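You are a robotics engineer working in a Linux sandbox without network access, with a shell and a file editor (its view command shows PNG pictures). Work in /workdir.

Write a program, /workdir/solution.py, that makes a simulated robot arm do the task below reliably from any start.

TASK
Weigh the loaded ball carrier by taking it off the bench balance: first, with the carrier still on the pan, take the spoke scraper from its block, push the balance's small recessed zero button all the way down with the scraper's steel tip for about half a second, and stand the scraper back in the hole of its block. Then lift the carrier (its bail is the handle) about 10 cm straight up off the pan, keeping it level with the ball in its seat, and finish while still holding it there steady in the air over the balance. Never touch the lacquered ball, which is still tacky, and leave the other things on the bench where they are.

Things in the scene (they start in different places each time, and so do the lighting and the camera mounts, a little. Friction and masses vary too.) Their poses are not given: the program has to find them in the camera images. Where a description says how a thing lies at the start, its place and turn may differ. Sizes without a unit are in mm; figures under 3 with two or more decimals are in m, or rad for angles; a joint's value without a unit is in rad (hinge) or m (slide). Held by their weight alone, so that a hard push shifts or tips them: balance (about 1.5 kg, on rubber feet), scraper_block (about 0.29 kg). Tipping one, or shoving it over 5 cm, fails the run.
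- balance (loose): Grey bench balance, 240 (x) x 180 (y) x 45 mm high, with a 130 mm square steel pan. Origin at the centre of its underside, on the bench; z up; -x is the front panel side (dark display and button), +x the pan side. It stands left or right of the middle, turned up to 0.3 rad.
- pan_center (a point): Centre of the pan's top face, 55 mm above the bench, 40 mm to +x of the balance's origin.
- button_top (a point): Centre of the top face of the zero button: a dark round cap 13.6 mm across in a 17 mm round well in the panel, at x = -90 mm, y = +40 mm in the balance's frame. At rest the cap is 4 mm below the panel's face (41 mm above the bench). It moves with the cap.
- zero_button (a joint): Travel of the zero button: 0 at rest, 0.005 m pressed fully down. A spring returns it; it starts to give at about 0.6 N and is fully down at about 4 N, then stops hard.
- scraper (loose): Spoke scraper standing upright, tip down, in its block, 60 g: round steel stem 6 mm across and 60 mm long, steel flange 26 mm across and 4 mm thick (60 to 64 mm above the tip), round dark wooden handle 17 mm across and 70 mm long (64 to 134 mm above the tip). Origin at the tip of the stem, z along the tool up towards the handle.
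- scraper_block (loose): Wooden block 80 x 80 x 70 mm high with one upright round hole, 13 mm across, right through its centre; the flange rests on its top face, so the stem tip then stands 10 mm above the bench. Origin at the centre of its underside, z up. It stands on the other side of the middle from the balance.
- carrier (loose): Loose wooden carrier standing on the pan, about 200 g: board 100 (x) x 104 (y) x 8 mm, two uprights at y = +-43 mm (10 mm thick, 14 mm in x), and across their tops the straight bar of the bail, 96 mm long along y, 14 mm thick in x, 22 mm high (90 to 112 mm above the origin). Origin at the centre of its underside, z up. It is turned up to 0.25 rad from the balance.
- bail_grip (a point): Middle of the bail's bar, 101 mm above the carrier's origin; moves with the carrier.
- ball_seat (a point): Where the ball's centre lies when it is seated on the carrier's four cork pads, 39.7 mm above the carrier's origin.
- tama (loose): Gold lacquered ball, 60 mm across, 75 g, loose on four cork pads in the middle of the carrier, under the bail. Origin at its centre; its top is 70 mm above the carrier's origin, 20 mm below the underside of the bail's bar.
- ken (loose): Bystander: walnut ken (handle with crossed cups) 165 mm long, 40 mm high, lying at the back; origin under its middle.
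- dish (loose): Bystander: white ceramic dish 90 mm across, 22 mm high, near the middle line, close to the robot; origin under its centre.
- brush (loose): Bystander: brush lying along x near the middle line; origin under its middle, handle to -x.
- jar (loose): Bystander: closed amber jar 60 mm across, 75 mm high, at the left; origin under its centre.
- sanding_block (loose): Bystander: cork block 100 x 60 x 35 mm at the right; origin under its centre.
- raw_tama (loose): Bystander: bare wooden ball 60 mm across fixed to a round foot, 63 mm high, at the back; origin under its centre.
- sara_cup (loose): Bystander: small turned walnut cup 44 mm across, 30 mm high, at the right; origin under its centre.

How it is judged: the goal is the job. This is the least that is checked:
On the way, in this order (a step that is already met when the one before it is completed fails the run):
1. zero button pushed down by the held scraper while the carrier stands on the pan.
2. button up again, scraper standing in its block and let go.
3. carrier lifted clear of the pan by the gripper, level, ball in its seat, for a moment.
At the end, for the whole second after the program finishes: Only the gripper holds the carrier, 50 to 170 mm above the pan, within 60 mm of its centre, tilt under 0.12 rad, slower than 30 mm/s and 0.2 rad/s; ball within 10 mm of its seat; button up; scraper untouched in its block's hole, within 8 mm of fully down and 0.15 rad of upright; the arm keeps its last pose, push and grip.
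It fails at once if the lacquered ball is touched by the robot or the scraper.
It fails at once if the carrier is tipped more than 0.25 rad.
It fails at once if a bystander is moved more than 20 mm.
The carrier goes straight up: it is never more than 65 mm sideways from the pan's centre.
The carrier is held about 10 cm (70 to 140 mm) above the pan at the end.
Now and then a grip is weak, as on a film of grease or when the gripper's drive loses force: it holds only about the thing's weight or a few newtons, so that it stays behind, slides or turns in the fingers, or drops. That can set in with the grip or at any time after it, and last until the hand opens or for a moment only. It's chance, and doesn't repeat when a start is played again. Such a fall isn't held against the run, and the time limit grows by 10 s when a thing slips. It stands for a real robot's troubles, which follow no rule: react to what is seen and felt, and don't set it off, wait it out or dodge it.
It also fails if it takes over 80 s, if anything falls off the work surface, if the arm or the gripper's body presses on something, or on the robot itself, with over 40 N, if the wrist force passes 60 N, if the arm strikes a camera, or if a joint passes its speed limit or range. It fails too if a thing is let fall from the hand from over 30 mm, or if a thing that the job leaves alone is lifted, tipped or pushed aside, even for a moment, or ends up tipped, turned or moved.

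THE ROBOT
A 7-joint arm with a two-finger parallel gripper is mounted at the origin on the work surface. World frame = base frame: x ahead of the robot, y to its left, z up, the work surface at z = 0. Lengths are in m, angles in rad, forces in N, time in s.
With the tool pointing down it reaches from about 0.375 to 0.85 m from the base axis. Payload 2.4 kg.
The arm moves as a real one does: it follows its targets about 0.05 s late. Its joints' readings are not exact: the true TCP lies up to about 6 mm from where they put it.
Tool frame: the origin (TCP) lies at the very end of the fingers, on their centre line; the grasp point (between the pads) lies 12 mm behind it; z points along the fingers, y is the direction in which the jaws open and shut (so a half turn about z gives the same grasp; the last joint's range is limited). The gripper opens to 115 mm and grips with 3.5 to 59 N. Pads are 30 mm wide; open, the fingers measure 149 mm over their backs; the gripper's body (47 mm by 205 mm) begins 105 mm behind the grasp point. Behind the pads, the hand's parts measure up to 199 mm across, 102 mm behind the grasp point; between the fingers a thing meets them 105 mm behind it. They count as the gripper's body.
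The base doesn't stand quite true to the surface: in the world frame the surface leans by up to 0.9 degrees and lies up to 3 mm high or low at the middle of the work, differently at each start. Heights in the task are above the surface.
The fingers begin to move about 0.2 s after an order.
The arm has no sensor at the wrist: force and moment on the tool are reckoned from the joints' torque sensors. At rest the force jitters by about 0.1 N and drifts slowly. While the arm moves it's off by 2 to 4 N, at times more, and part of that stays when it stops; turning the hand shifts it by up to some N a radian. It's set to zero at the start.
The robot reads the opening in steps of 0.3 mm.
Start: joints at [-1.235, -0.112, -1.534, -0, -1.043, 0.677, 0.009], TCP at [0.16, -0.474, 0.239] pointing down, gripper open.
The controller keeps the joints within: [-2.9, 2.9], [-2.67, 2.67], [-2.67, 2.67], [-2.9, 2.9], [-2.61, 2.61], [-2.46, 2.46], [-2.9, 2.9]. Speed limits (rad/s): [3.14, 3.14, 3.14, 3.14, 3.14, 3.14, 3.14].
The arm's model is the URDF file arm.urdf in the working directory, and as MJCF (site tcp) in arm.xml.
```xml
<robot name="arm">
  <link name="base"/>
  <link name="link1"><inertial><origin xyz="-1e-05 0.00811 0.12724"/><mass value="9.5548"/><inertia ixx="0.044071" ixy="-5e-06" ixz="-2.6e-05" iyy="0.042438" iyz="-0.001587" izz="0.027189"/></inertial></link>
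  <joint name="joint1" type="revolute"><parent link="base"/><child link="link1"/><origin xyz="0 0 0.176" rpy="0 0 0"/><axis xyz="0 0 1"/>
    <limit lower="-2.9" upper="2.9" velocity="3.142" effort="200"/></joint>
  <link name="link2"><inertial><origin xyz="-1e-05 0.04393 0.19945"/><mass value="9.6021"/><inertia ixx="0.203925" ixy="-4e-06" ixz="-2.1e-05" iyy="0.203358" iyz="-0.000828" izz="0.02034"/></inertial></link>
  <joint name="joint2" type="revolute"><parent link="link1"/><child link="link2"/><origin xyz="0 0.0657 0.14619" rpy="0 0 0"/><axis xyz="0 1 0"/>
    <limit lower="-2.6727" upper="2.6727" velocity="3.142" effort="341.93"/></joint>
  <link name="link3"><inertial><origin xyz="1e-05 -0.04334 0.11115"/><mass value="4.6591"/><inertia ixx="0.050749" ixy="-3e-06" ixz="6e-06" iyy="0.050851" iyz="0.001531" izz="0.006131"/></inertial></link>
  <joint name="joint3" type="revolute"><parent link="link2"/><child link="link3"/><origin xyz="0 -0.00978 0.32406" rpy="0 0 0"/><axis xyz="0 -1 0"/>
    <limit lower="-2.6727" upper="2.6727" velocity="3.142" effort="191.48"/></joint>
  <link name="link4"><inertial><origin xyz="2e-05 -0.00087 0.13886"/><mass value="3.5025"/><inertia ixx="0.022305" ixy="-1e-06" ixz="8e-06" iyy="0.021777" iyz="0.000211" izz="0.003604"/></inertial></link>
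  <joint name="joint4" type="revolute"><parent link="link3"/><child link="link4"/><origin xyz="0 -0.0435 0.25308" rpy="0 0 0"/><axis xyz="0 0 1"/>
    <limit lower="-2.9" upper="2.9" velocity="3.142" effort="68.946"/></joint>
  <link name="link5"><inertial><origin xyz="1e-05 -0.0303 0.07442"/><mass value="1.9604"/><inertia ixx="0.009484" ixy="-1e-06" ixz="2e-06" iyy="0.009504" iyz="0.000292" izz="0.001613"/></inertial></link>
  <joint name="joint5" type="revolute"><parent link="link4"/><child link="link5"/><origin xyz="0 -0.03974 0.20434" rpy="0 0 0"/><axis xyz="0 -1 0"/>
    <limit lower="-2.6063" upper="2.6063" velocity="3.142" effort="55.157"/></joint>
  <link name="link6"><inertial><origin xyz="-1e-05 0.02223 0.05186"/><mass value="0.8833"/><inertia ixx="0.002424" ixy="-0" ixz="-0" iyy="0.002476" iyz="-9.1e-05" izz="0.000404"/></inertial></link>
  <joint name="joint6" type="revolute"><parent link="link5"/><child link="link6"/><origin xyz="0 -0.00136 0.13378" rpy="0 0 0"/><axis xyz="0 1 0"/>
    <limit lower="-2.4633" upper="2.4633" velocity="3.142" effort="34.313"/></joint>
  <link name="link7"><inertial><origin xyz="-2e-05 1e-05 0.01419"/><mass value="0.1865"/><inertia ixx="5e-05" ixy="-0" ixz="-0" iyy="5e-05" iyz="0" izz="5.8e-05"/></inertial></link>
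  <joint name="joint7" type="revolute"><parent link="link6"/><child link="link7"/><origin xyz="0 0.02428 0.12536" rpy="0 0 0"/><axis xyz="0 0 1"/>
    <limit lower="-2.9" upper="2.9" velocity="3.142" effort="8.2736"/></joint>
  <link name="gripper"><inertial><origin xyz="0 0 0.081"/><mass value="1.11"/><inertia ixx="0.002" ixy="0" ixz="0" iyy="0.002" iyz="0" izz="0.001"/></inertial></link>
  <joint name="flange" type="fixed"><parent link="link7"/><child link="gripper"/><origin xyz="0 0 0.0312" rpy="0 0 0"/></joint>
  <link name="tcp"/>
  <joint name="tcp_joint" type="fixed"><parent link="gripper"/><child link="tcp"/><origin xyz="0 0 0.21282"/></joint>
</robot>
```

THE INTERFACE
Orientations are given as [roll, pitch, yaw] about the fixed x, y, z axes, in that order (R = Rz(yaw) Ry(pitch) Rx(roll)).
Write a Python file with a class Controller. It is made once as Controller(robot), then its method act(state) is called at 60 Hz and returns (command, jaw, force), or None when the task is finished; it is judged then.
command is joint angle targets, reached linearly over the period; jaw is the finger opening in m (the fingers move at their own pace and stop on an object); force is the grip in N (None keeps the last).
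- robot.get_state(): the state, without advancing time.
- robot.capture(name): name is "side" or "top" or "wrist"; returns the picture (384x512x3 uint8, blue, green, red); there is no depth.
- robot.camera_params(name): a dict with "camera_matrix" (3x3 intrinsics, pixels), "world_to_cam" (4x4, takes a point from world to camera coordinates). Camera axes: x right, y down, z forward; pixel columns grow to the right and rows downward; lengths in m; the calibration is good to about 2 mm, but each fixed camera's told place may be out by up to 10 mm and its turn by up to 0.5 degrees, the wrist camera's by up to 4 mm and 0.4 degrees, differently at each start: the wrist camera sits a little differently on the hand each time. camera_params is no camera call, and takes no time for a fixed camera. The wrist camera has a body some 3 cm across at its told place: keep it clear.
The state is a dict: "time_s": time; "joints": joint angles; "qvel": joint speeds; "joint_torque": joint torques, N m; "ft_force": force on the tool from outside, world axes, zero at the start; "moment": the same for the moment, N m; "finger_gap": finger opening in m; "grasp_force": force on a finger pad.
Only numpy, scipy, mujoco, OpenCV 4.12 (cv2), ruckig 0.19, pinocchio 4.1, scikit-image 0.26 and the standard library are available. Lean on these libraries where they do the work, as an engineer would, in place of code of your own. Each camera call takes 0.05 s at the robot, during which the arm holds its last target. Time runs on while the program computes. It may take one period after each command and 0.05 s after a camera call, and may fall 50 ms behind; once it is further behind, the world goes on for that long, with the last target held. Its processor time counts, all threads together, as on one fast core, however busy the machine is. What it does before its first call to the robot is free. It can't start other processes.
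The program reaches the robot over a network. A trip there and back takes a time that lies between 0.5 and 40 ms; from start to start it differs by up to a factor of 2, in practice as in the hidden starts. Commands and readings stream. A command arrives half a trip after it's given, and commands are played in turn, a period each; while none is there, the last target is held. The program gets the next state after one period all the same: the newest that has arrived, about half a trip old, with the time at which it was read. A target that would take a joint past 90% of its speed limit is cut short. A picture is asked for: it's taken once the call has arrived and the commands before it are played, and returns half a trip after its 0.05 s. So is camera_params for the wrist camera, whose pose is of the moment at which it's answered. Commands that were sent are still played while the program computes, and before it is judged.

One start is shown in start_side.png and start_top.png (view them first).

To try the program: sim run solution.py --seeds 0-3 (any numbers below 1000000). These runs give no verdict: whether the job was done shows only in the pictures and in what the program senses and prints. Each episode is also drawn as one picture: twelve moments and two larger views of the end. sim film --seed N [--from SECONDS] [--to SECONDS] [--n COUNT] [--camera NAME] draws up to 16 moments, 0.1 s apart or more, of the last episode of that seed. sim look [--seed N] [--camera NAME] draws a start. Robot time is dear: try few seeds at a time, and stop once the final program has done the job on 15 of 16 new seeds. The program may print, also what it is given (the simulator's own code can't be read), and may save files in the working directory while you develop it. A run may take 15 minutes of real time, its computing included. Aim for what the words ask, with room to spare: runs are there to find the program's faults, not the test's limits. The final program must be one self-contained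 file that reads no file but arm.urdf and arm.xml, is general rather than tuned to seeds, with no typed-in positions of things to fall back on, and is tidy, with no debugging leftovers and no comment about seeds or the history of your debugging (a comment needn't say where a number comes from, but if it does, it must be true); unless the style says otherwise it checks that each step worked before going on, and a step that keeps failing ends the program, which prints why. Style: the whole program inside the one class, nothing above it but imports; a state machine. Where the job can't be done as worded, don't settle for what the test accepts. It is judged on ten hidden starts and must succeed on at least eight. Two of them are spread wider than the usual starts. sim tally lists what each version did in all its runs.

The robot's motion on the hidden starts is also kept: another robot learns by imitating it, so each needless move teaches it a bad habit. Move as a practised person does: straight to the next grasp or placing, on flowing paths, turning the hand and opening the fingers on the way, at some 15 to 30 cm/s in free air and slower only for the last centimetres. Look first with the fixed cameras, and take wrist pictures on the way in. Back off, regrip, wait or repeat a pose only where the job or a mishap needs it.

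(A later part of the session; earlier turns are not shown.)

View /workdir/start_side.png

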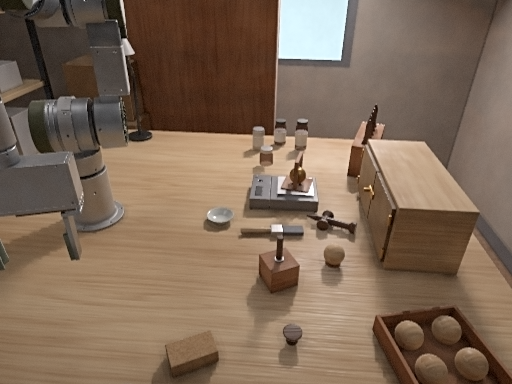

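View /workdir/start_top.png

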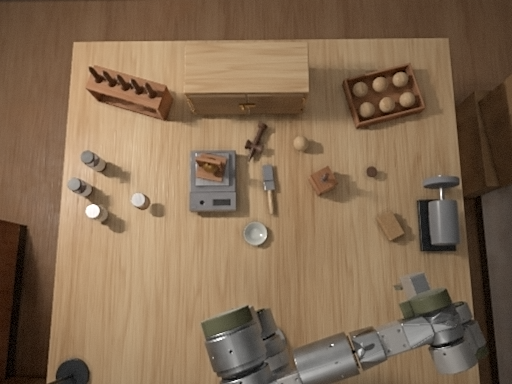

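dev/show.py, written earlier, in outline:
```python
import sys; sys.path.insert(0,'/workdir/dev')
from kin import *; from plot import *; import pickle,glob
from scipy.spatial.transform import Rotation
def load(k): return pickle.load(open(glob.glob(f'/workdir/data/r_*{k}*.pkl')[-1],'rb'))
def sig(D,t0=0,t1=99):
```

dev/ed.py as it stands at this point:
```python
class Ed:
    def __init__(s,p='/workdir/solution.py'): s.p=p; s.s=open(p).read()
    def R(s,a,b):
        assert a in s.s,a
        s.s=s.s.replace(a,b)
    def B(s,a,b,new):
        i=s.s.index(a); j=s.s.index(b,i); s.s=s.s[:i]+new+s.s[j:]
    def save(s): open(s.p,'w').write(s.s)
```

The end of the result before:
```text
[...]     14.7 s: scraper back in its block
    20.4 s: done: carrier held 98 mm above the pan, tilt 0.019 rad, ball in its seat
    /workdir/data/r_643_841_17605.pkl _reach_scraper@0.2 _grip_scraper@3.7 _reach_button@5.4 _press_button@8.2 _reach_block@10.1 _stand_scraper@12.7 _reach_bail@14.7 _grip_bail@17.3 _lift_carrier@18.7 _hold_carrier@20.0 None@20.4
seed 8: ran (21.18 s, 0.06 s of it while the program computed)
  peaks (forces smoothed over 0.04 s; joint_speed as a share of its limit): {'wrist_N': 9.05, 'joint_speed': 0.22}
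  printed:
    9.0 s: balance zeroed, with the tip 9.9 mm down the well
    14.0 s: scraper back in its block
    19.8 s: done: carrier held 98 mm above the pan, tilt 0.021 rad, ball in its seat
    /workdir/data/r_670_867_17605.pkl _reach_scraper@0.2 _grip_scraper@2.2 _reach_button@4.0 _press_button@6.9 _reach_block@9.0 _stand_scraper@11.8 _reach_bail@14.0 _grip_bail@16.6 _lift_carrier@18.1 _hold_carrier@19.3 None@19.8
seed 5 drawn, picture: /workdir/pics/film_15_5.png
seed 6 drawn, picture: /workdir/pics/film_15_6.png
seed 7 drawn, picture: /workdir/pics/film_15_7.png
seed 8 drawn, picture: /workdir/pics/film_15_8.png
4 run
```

```bash
cd /workdir; python dev/show.py 17607 17605 | grep -v "fit_carrier\|fit_balance"; ls data/r_*1760*; python - <<'E'
import sys; sys.path.insert(0,'/workdir/dev')
from show import *
o=[];s=[]
for k in('754_17607','922_17606','841_17605','867_17605'):
    D=load(k); D['views']=D['views'][:7]; o.append(views(D,box=(170,130,110,170),k=3,n=5)); s.append(sig(D))
cv2.imwrite('/tmp/v.png',np.vstack(o)); cv2.imwrite('/tmp/s.png',np.vstack([s[0],s[2]]))
E
```

View /tmp/v.png

View /tmp/s.png

View /workdir/pics/film_15_7.png

```text
2 3.7 _reach_scraper _fit_block [500.1 306.4   1.9] [ 0.    -0.003  1.113] 1.0
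2 3.7 _reach_scraper _see_standing_scraper [501.  307.1  11.9] [ 0.    -0.003  1.113] 1.0
2 3.7 _reach_scraper _see_standing_scraper [501.1 307.3  11.9] [ 0.004 -0.005  1.113] 0.9
3 8.6 _reach_button _fit_hanging_scraper [-0.1  0.  81. ] [ 3.141 -0.002  0.   ] 0.79
4 10.6 _press_button _fit_hanging_scraper [ 0.3 -0.1 81. ] [ 3.141  0.002 -0.   ] 0.85
5 13.5 _reach_block _fit_hanging_scraper [-0.3  0.  81. ] [-3.141 -0.006 -0.   ] 0.84
5 13.5 _reach_block _fit_block [499.9 306.2   2. ] [ 0.    -0.003  1.119] 0.92
5 13.5 _reach_block _see_hole [500.7 305.9   2. ] [ 0.    -0.003  1.119] 1.0
6 15.7 _stand_scraper _see_standing_scraper [500.9 305.7  12. ] [ 0.    -0.003  1.119] 0.88
6 15.7 _stand_scraper _see_standing_scraper [501.  305.8  11.9] [-0.    -0.007  1.119] 0.88
10 21.9 _hold_carrier _ball_seated [ 591.6 -245.5  184.6] [ 0.254 -0.111 -0.014] 1.0
2 2.2 _reach_scraper _fit_block [ 483.6 -205.6   -3.3] [ 0.001 -0.002  1.449] 1.0
2 2.2 _reach_scraper _see_standing_scraper [ 483.7 -204.2    6.7] [ 0.001 -0.002  1.449] 1.0
2 2.2 _reach_scraper _see_standing_scraper [ 484.  -203.7    6.6] [ 0.005 -0.003  1.449] 0.95
3 6.9 _reach_button _fit_hanging_scraper [-1.4  0.1 74.4] [-3.137 -0.001 -0.   ] 0.68
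4 9.0 _press_button _fit_hanging_scraper [-2.2  0.4 74.4] [-3.138 -0.007 -0.   ] 0.77
5 11.8 _reach_block _fit_hanging_scraper [-0.6  0.3 74.4] [-3.138  0.005  0.   ] 0.58
5 11.8 _reach_block _fit_block [ 483.3 -206.    -3.3] [ 0.    -0.002  1.454] 1.0
5 11.8 _reach_block _see_hole [ 482.4 -205.5   -3.3] [ 0.    -0.002  1.454] 0.8
6 14.0 _stand_scraper _see_standing_scraper [ 482.5 -206.6    6.7] [ 0.    -0.002  1.454] 1.0
6 14.0 _stand_scraper _see_standing_scraper [ 482.5 -206.7    6.7] [0.008 0.003 1.454] 0.75
10 19.8 _hold_carrier _ball_seated [486.5 213.5 188.9] [ 0.285 -0.071 -0.01 ] 0.88
data/r_413_754_17607.pkl
data/r_643_841_17605.pkl
data/r_670_867_17605.pkl
data/r_772_922_17606.pkl
2 3.7 _reach_scraper _fit_block [500.1 306.4   1.9] [ 0.    -0.003  1.113] 1.0
2 3.7 _reach_scraper _see_standing_scraper [501.  307.1  11.9] [ 0.    -0.003  1.113] 1.0
2 3.7 _reach_scraper _see_standing_scraper [501.1 307.3  11.9] [ 0.004 -0.005  1.113] 0.9
3 8.6 _reach_button _fit_hanging_scraper [-0.1  0.  81. ] [ 3.141 -0.002  0.   ] 0.79
3 8.6 _reach_button _fit_balance [ 544.8 -242.3   -9.2] [ 0.002 -0.003 -0.127] 1.0
4 10.6 _press_button _fit_hanging_scraper [ 0.3 -0.1 81. ] [ 3.141  0.002 -0.   ] 0.85
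5 13.5 _reach_block _fit_hanging_scraper [-0.3  0.  81. ] [-3.141 -0.006 -0.   ] 0.84
5 13.5 _reach_block _fit_block [499.9 306.2   2. ] [ 0.    -0.003  1.119] 0.92
5 13.5 _reach_block _see_hole [500.7 305.9   2. ] [ 0.    -0.003  1.119] 1.0
6 15.7 _stand_scraper _see_standing_scraper [500.9 305.7  12. ] [ 0.    -0.003  1.119] 0.88
6 15.7 _stand_scraper _see_standing_scraper [501.  305.8  11.9] [-0.    -0.007  1.119] 0.88
2 2.4 _reach_scraper _fit_block [ 582.9 -230.3   -3.1] [ 0.001 -0.002  1.399] 1.0
2 2.4 _reach_scraper _see_standing_scraper [ 582.9 -229.1    6.9] [ 0.001 -0.002  1.399] 1.0
2 2.4 _reach_scraper _see_standing_scraper [ 582.8 -228.7    6.9] [ 0.014 -0.006  1.399] 0.8
3 7.0 _reach_button _fit_hanging_scraper [-1.3  0.1 74.5] [-3.139  0.001 -0.   ] 0.79
3 7.0 _reach_button _fit_balance [569.1 140.1  -0.1] [-0.002  0.003 -0.07 ] 0.97
4 9.2 _press_button _fit_hanging_scraper [-2.4  0.1 74.5] [-3.14  -0.004 -0.   ] 0.62
5 11.9 _reach_block _fit_hanging_scraper [-0.9  0.1 74.5] [-3.139  0.004 -0.   ] 0.74
5 11.9 _reach_block _fit_block [ 582.6 -230.7   -2.9] [ 0.    -0.001  1.404] 1.0
5 11.9 _reach_block _see_hole [ 581.4 -230.5   -2.9] [ 0.    -0.001  1.404] 1.0
6 14.1 _stand_scraper _see_standing_scraper [ 581.3 -231.2    7.1] [ 0.    -0.001  1.404] 1.0
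6 14.1 _stand_scraper _see_standing_scraper [ 580.9 -231.1    7. ] [0.01  0.001 1.404] 0.94
2 3.7 _reach_scraper _fit_block [627.5 231.7  -3.5] [0.002 0.002 0.318] 0.95
2 3.7 _reach_scraper _see_standing_scraper [627.5 231.3   6.5] [0.002 0.002 0.318] 1.0
2 3.7 _reach_scraper _see_standing_scraper [627.6 231.7   6.5] [0.01  0.007 0.318] 0.85
3 8.2 _reach_button _fit_hanging_scraper [-1.9  0.1 68.9] [-3.14  0.01  0.  ] 0.89
3 8.2 _reach_button _fit_balance [ 545.7 -164.3   -4.5] [-0.002  0.002 -0.161] 0.97
4 10.1 _press_button _fit_hanging_scraper [-3.5  0.1 68.8] [-3.14  -0.002 -0.   ] 0.92
5 12.7 _reach_block _fit_hanging_scraper [-2.1  0.1 68.8] [-3.141  0.009  0.   ] 0.84
5 12.7 _reach_block _fit_block [627.6 230.4  -3.5] [-0.001  0.002  0.315] 1.0
5 12.7 _reach_block _see_hole [626.1 230.1  -3.5] [-0.001  0.002  0.315] 0.8
6 14.7 _stand_scraper _see_standing_scraper [626.5 230.8   6.5] [-0.001  0.002  0.315] 1.0
6 14.7 _stand_scraper _see_standing_scraper [626.5 231.    6.5] [-0.002  0.008  0.315] 0.85
2 2.2 _reach_scraper _fit_block [ 483.6 -205.6   -3.3] [ 0.001 -0.002  1.449] 1.0
2 2.2 _reach_scraper _see_standing_scraper [ 483.7 -204.2    6.7] [ 0.001 -0.002  1.449] 1.0
2 2.2 _reach_scraper _see_standing_scraper [ 484.  -203.7    6.6] [ 0.005 -0.003  1.449] 0.95
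3 6.9 _reach_button _fit_hanging_scraper [-1.4  0.1 74.4] [-3.137 -0.001 -0.   ] 0.68
3 6.9 _reach_button _fit_balance [446.6 208.   -2.8] [-0.002  0.003  0.175] 0.97
4 9.0 _press_button _fit_hanging_scraper [-2.2  0.4 74.4] [-3.138 -0.007 -0.   ] 0.77
5 11.8 _reach_block _fit_hanging_scraper [-0.6  0.3 74.4] [-3.138  0.005  0.   ] 0.58
5 11.8 _reach_block _fit_block [ 483.3 -206.    -3.3] [ 0.    -0.002  1.454] 1.0
5 11.8 _reach_block _see_hole [ 482.4 -205.5   -3.3] [ 0.    -0.002  1.454] 0.8
6 14.0 _stand_scraper _see_standing_scraper [ 482.5 -206.6    6.7] [ 0.    -0.002  1.454] 1.0
6 14.0 _stand_scraper _see_standing_scraper [ 482.5 -206.7    6.7] [0.008 0.003 1.454] 0.75
```

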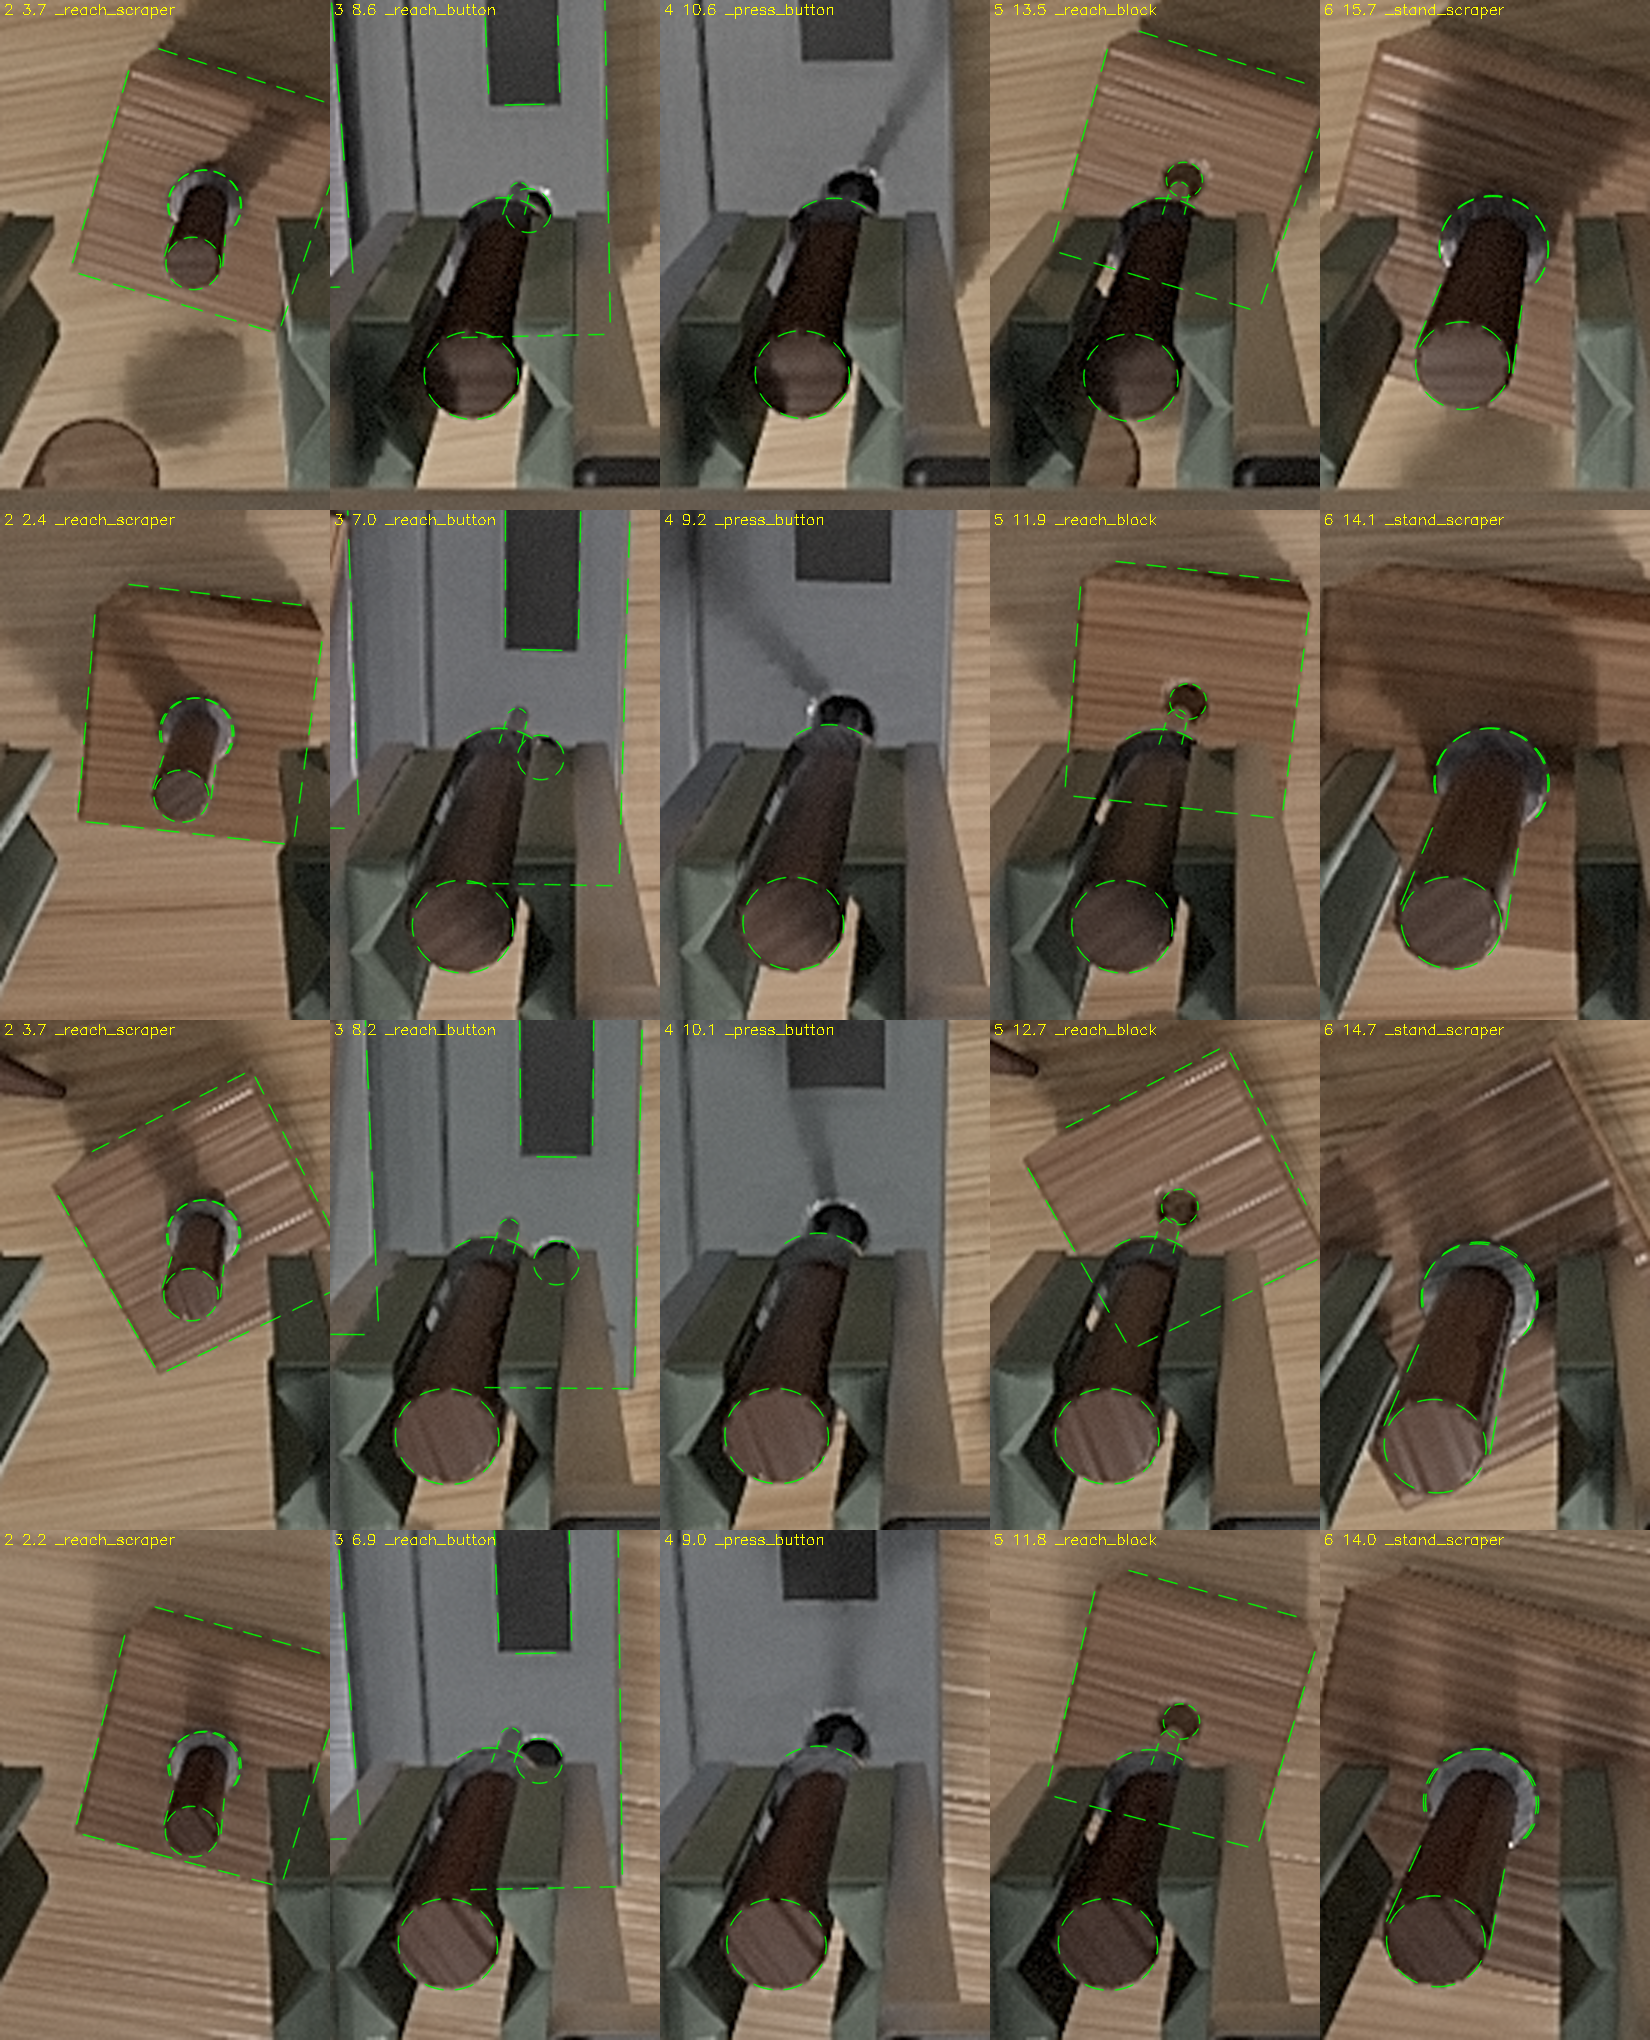

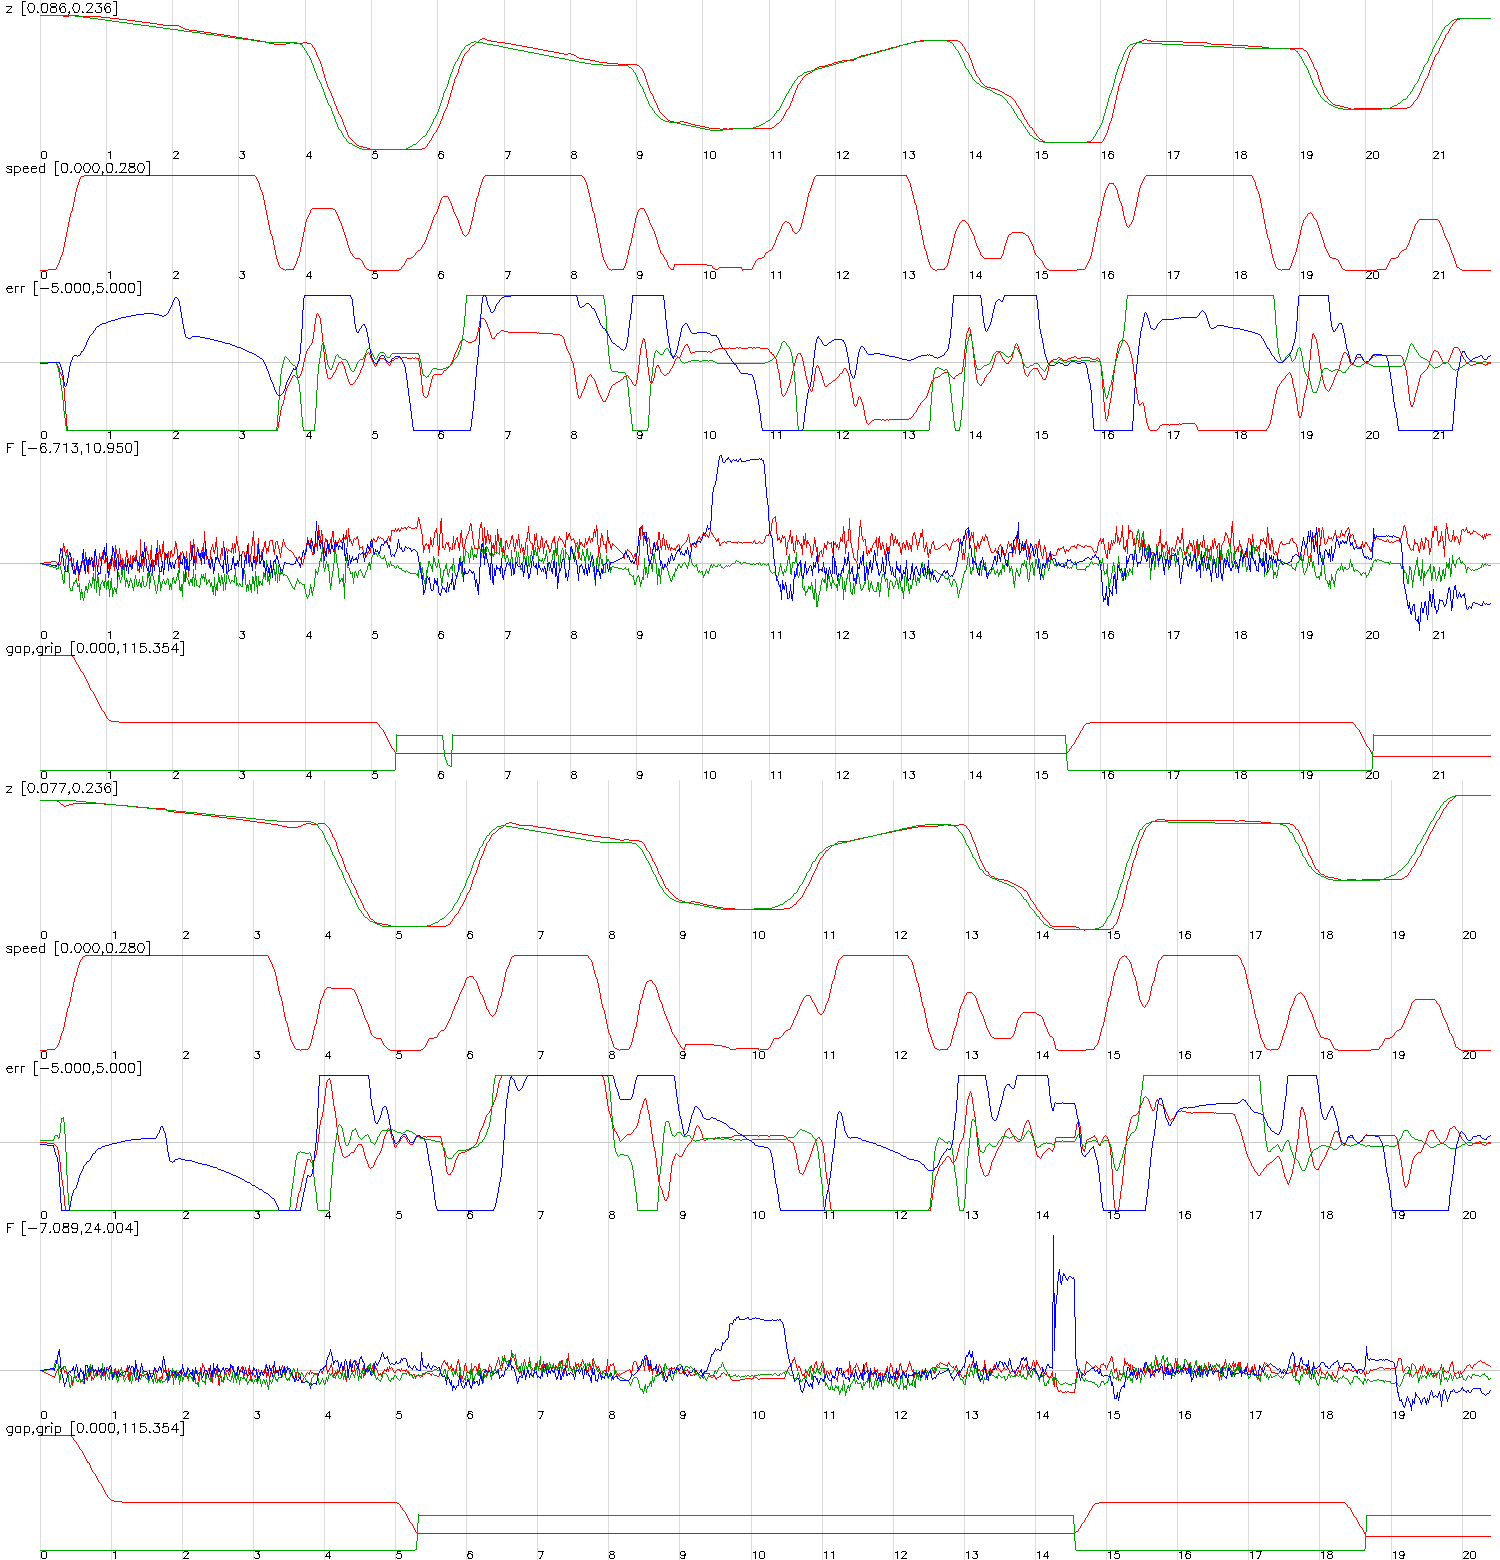

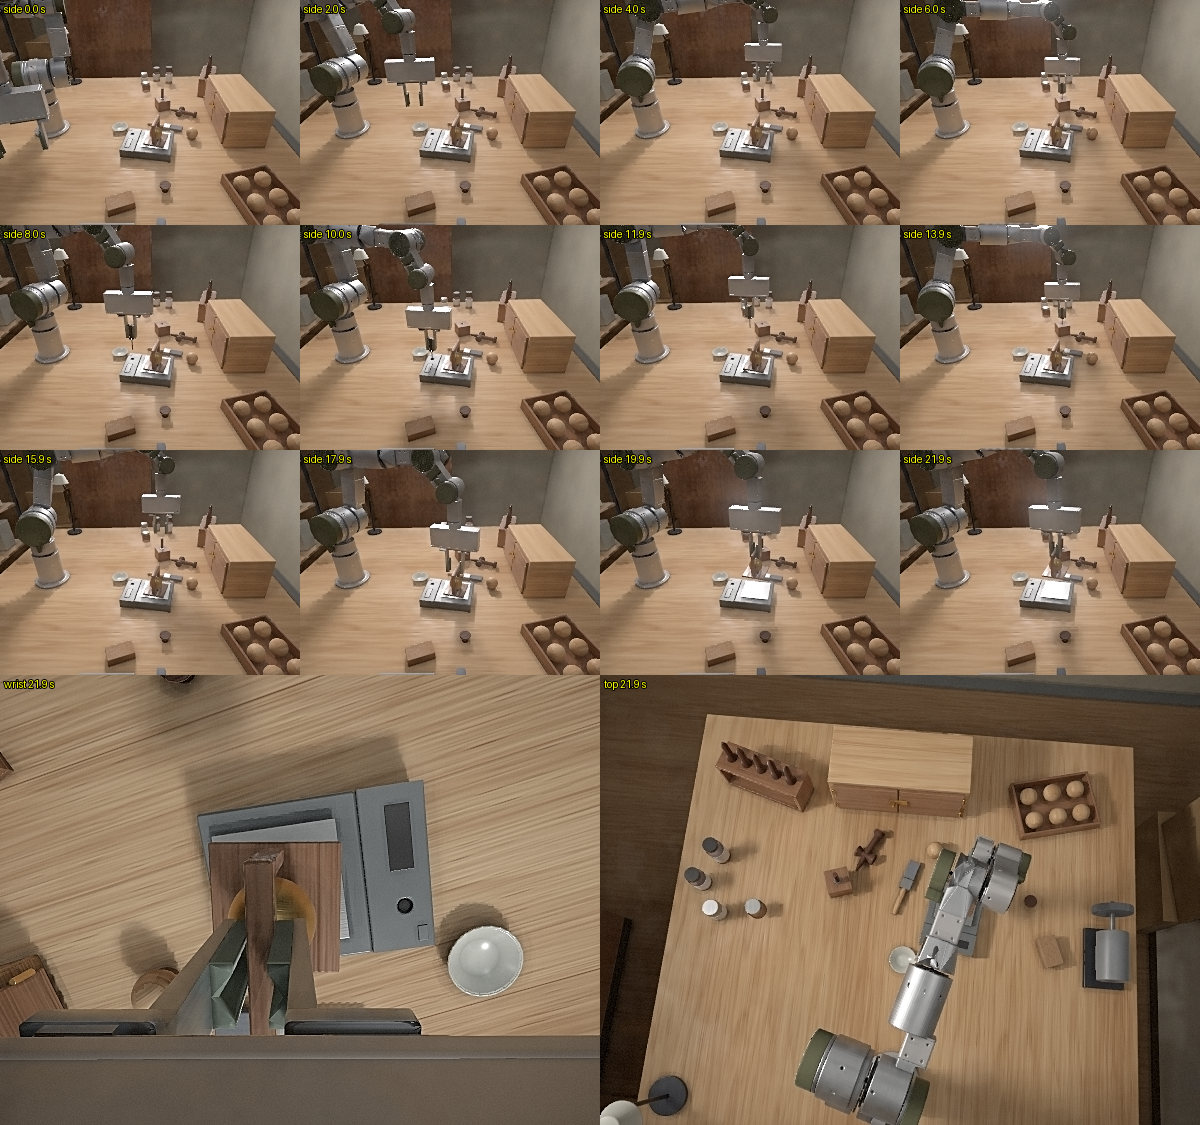

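```bash
cd /workdir; python - <<'E'
import sys; sys.path.insert(0,'/workdir/dev')
from ed import *
e=Ed()
e.B("    def _viewpoint(","    # ----",'''    def _viewpoint(place, height, hand, past=0.0):
        """Tool position over `place`, or a little `past` it so that the fingers hide less of it."""
        return np.r_[place + past * hand[:2, 0], height]

''')
e.R("self.TRAVEL_HEIGHT, hand, 0.015)","self.TRAVEL_HEIGHT, hand)");e.R("hand, 0.022)","hand, 0.012)");e.R("height, hand, 0.008)","height, hand)");e.R("0.04, hand, 0.0)","0.04, hand)")
e.R("self._viewpoint(place, 0.28, hand, 0.02)","self._viewpoint(place, 0.28, hand, 0.07)")
e.R("def _see_held_scraper(self, view, tip_shows=True):","def _see_held_scraper(self, view, pressing=False):")
e.R("(local, tip_shows)","(local, pressing)");e.R("view, tip_shows=False)","view, pressing=True)");e.R("(self, view, tip_shows):","(self, view, pressing):")
e.R("score = tip_shows * scores[0][tip] + scores[1][flange] + scores[2][end]","score = (not pressing) * scores[0][tip] + scores[1][flange] + scores[2][end]  # the well hides the tip")
e.R("parts if tip_shows else parts[1:]","parts[1:] if pressing else parts")
e.R("""        # A small slide cannot be told from noise: then keep the reach that is known.
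        slid = abs(reaches[k] - self.held[2, 3]) > 0.005
""","""        # A small slide cannot be told from noise, and only pressing can push the scraper up.
        slide = reaches[k] - self.held[2, 3]
        slid = slide > 0.005 or (pressing and slide < -0.007)
""")
e.R("PRESS_FORCE, PRESS_TIME = 8.0","PRESS_FORCE, PRESS_TIME = 9.0")
e.save()
e=Ed('/workdir/dev/replay.py'); e.R("(w,False)","(w,True)"); e.save()
E
cat > dev/mk.sh <<'E'
# mk.sh name state delay duration jaw : wrapper that loosens the fingers once
cat /workdir/dev/wrap.py > /workdir/dev/f_$1.py
cat >> /workdir/dev/f_$1.py <<X
Inner=Controller
class Controller(Inner):
    def act(s,st):
        r=super().act(st)
        t0=[t for t,n in s.events if n=='$2']
        if r is not None and t0 and $3<=st['time_s']-t0[0]<$3+$4: return r[0],$5,r[2]
        return r
X
E
sh dev/mk.sh drop _reach_button 1.4 0.3 0.022; sim run dev/f_drop.py --seeds 9-11
```

```text
seed 9: ran (5.6 s)
  peaks (forces smoothed over 0.04 s; joint_speed as a share of its limit): {'wrist_N': 2.85, 'joint_speed': 0.27}
  printed:
    3.8 s: the wrist camera does not show the block
    3.9 s: the wrist camera does not show the block
    4.0 s: the wrist camera does not show the block
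    4.1 s: the wrist camera does not show the block
    4.2 s: stopping: the wrist camera does not show the block, 5 times now
    /workdir/data/r_245_999_17670.pkl _reach_scraper@0.2 _reach_scraper@3.8 _reach_scraper@3.9 _reach_scraper@4.0 _reach_scraper@4.1 None@4.2
seed 10: ran (10.45 s, 0.82 s of it while the program computed)
  peaks (forces smoothed over 0.04 s; joint_speed as a share of its limit): {'wrist_N': 3.38, 'joint_speed': 0.27}
  printed:
    6.5 s: the scraper slipped out of the fingers
    8.9 s: stopping: the fallen scraper lies where the hand cannot safely take it
    /workdir/data/r_782_655_17675.pkl _reach_scraper@0.2 _grip_scraper@2.5 _reach_button@4.2 _find_fallen_scraper@6.5 _grip_fallen_scraper@8.9 None@8.9
seed 11: stopped at 15.55 s: the arm or the gripper's body pressed on something with over 40 N (arm wrist1 on table_c0) (15.55 s, 0.7 s of it while the program computed)
  peaks (forces smoothed over 0.04 s; joint_speed as a share of its limit): {'wrist_N': 15.21, 'joint_speed': 0.51}
  printed:
    6.1 s: the scraper slipped out of the fingers
seed 9 drawn, picture: /workdir/pics/film_18_9.png
seed 10 drawn, picture: /workdir/pics/film_18_10.png
seed 11 drawn, picture: /workdir/pics/film_18_11.png
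3 run
```

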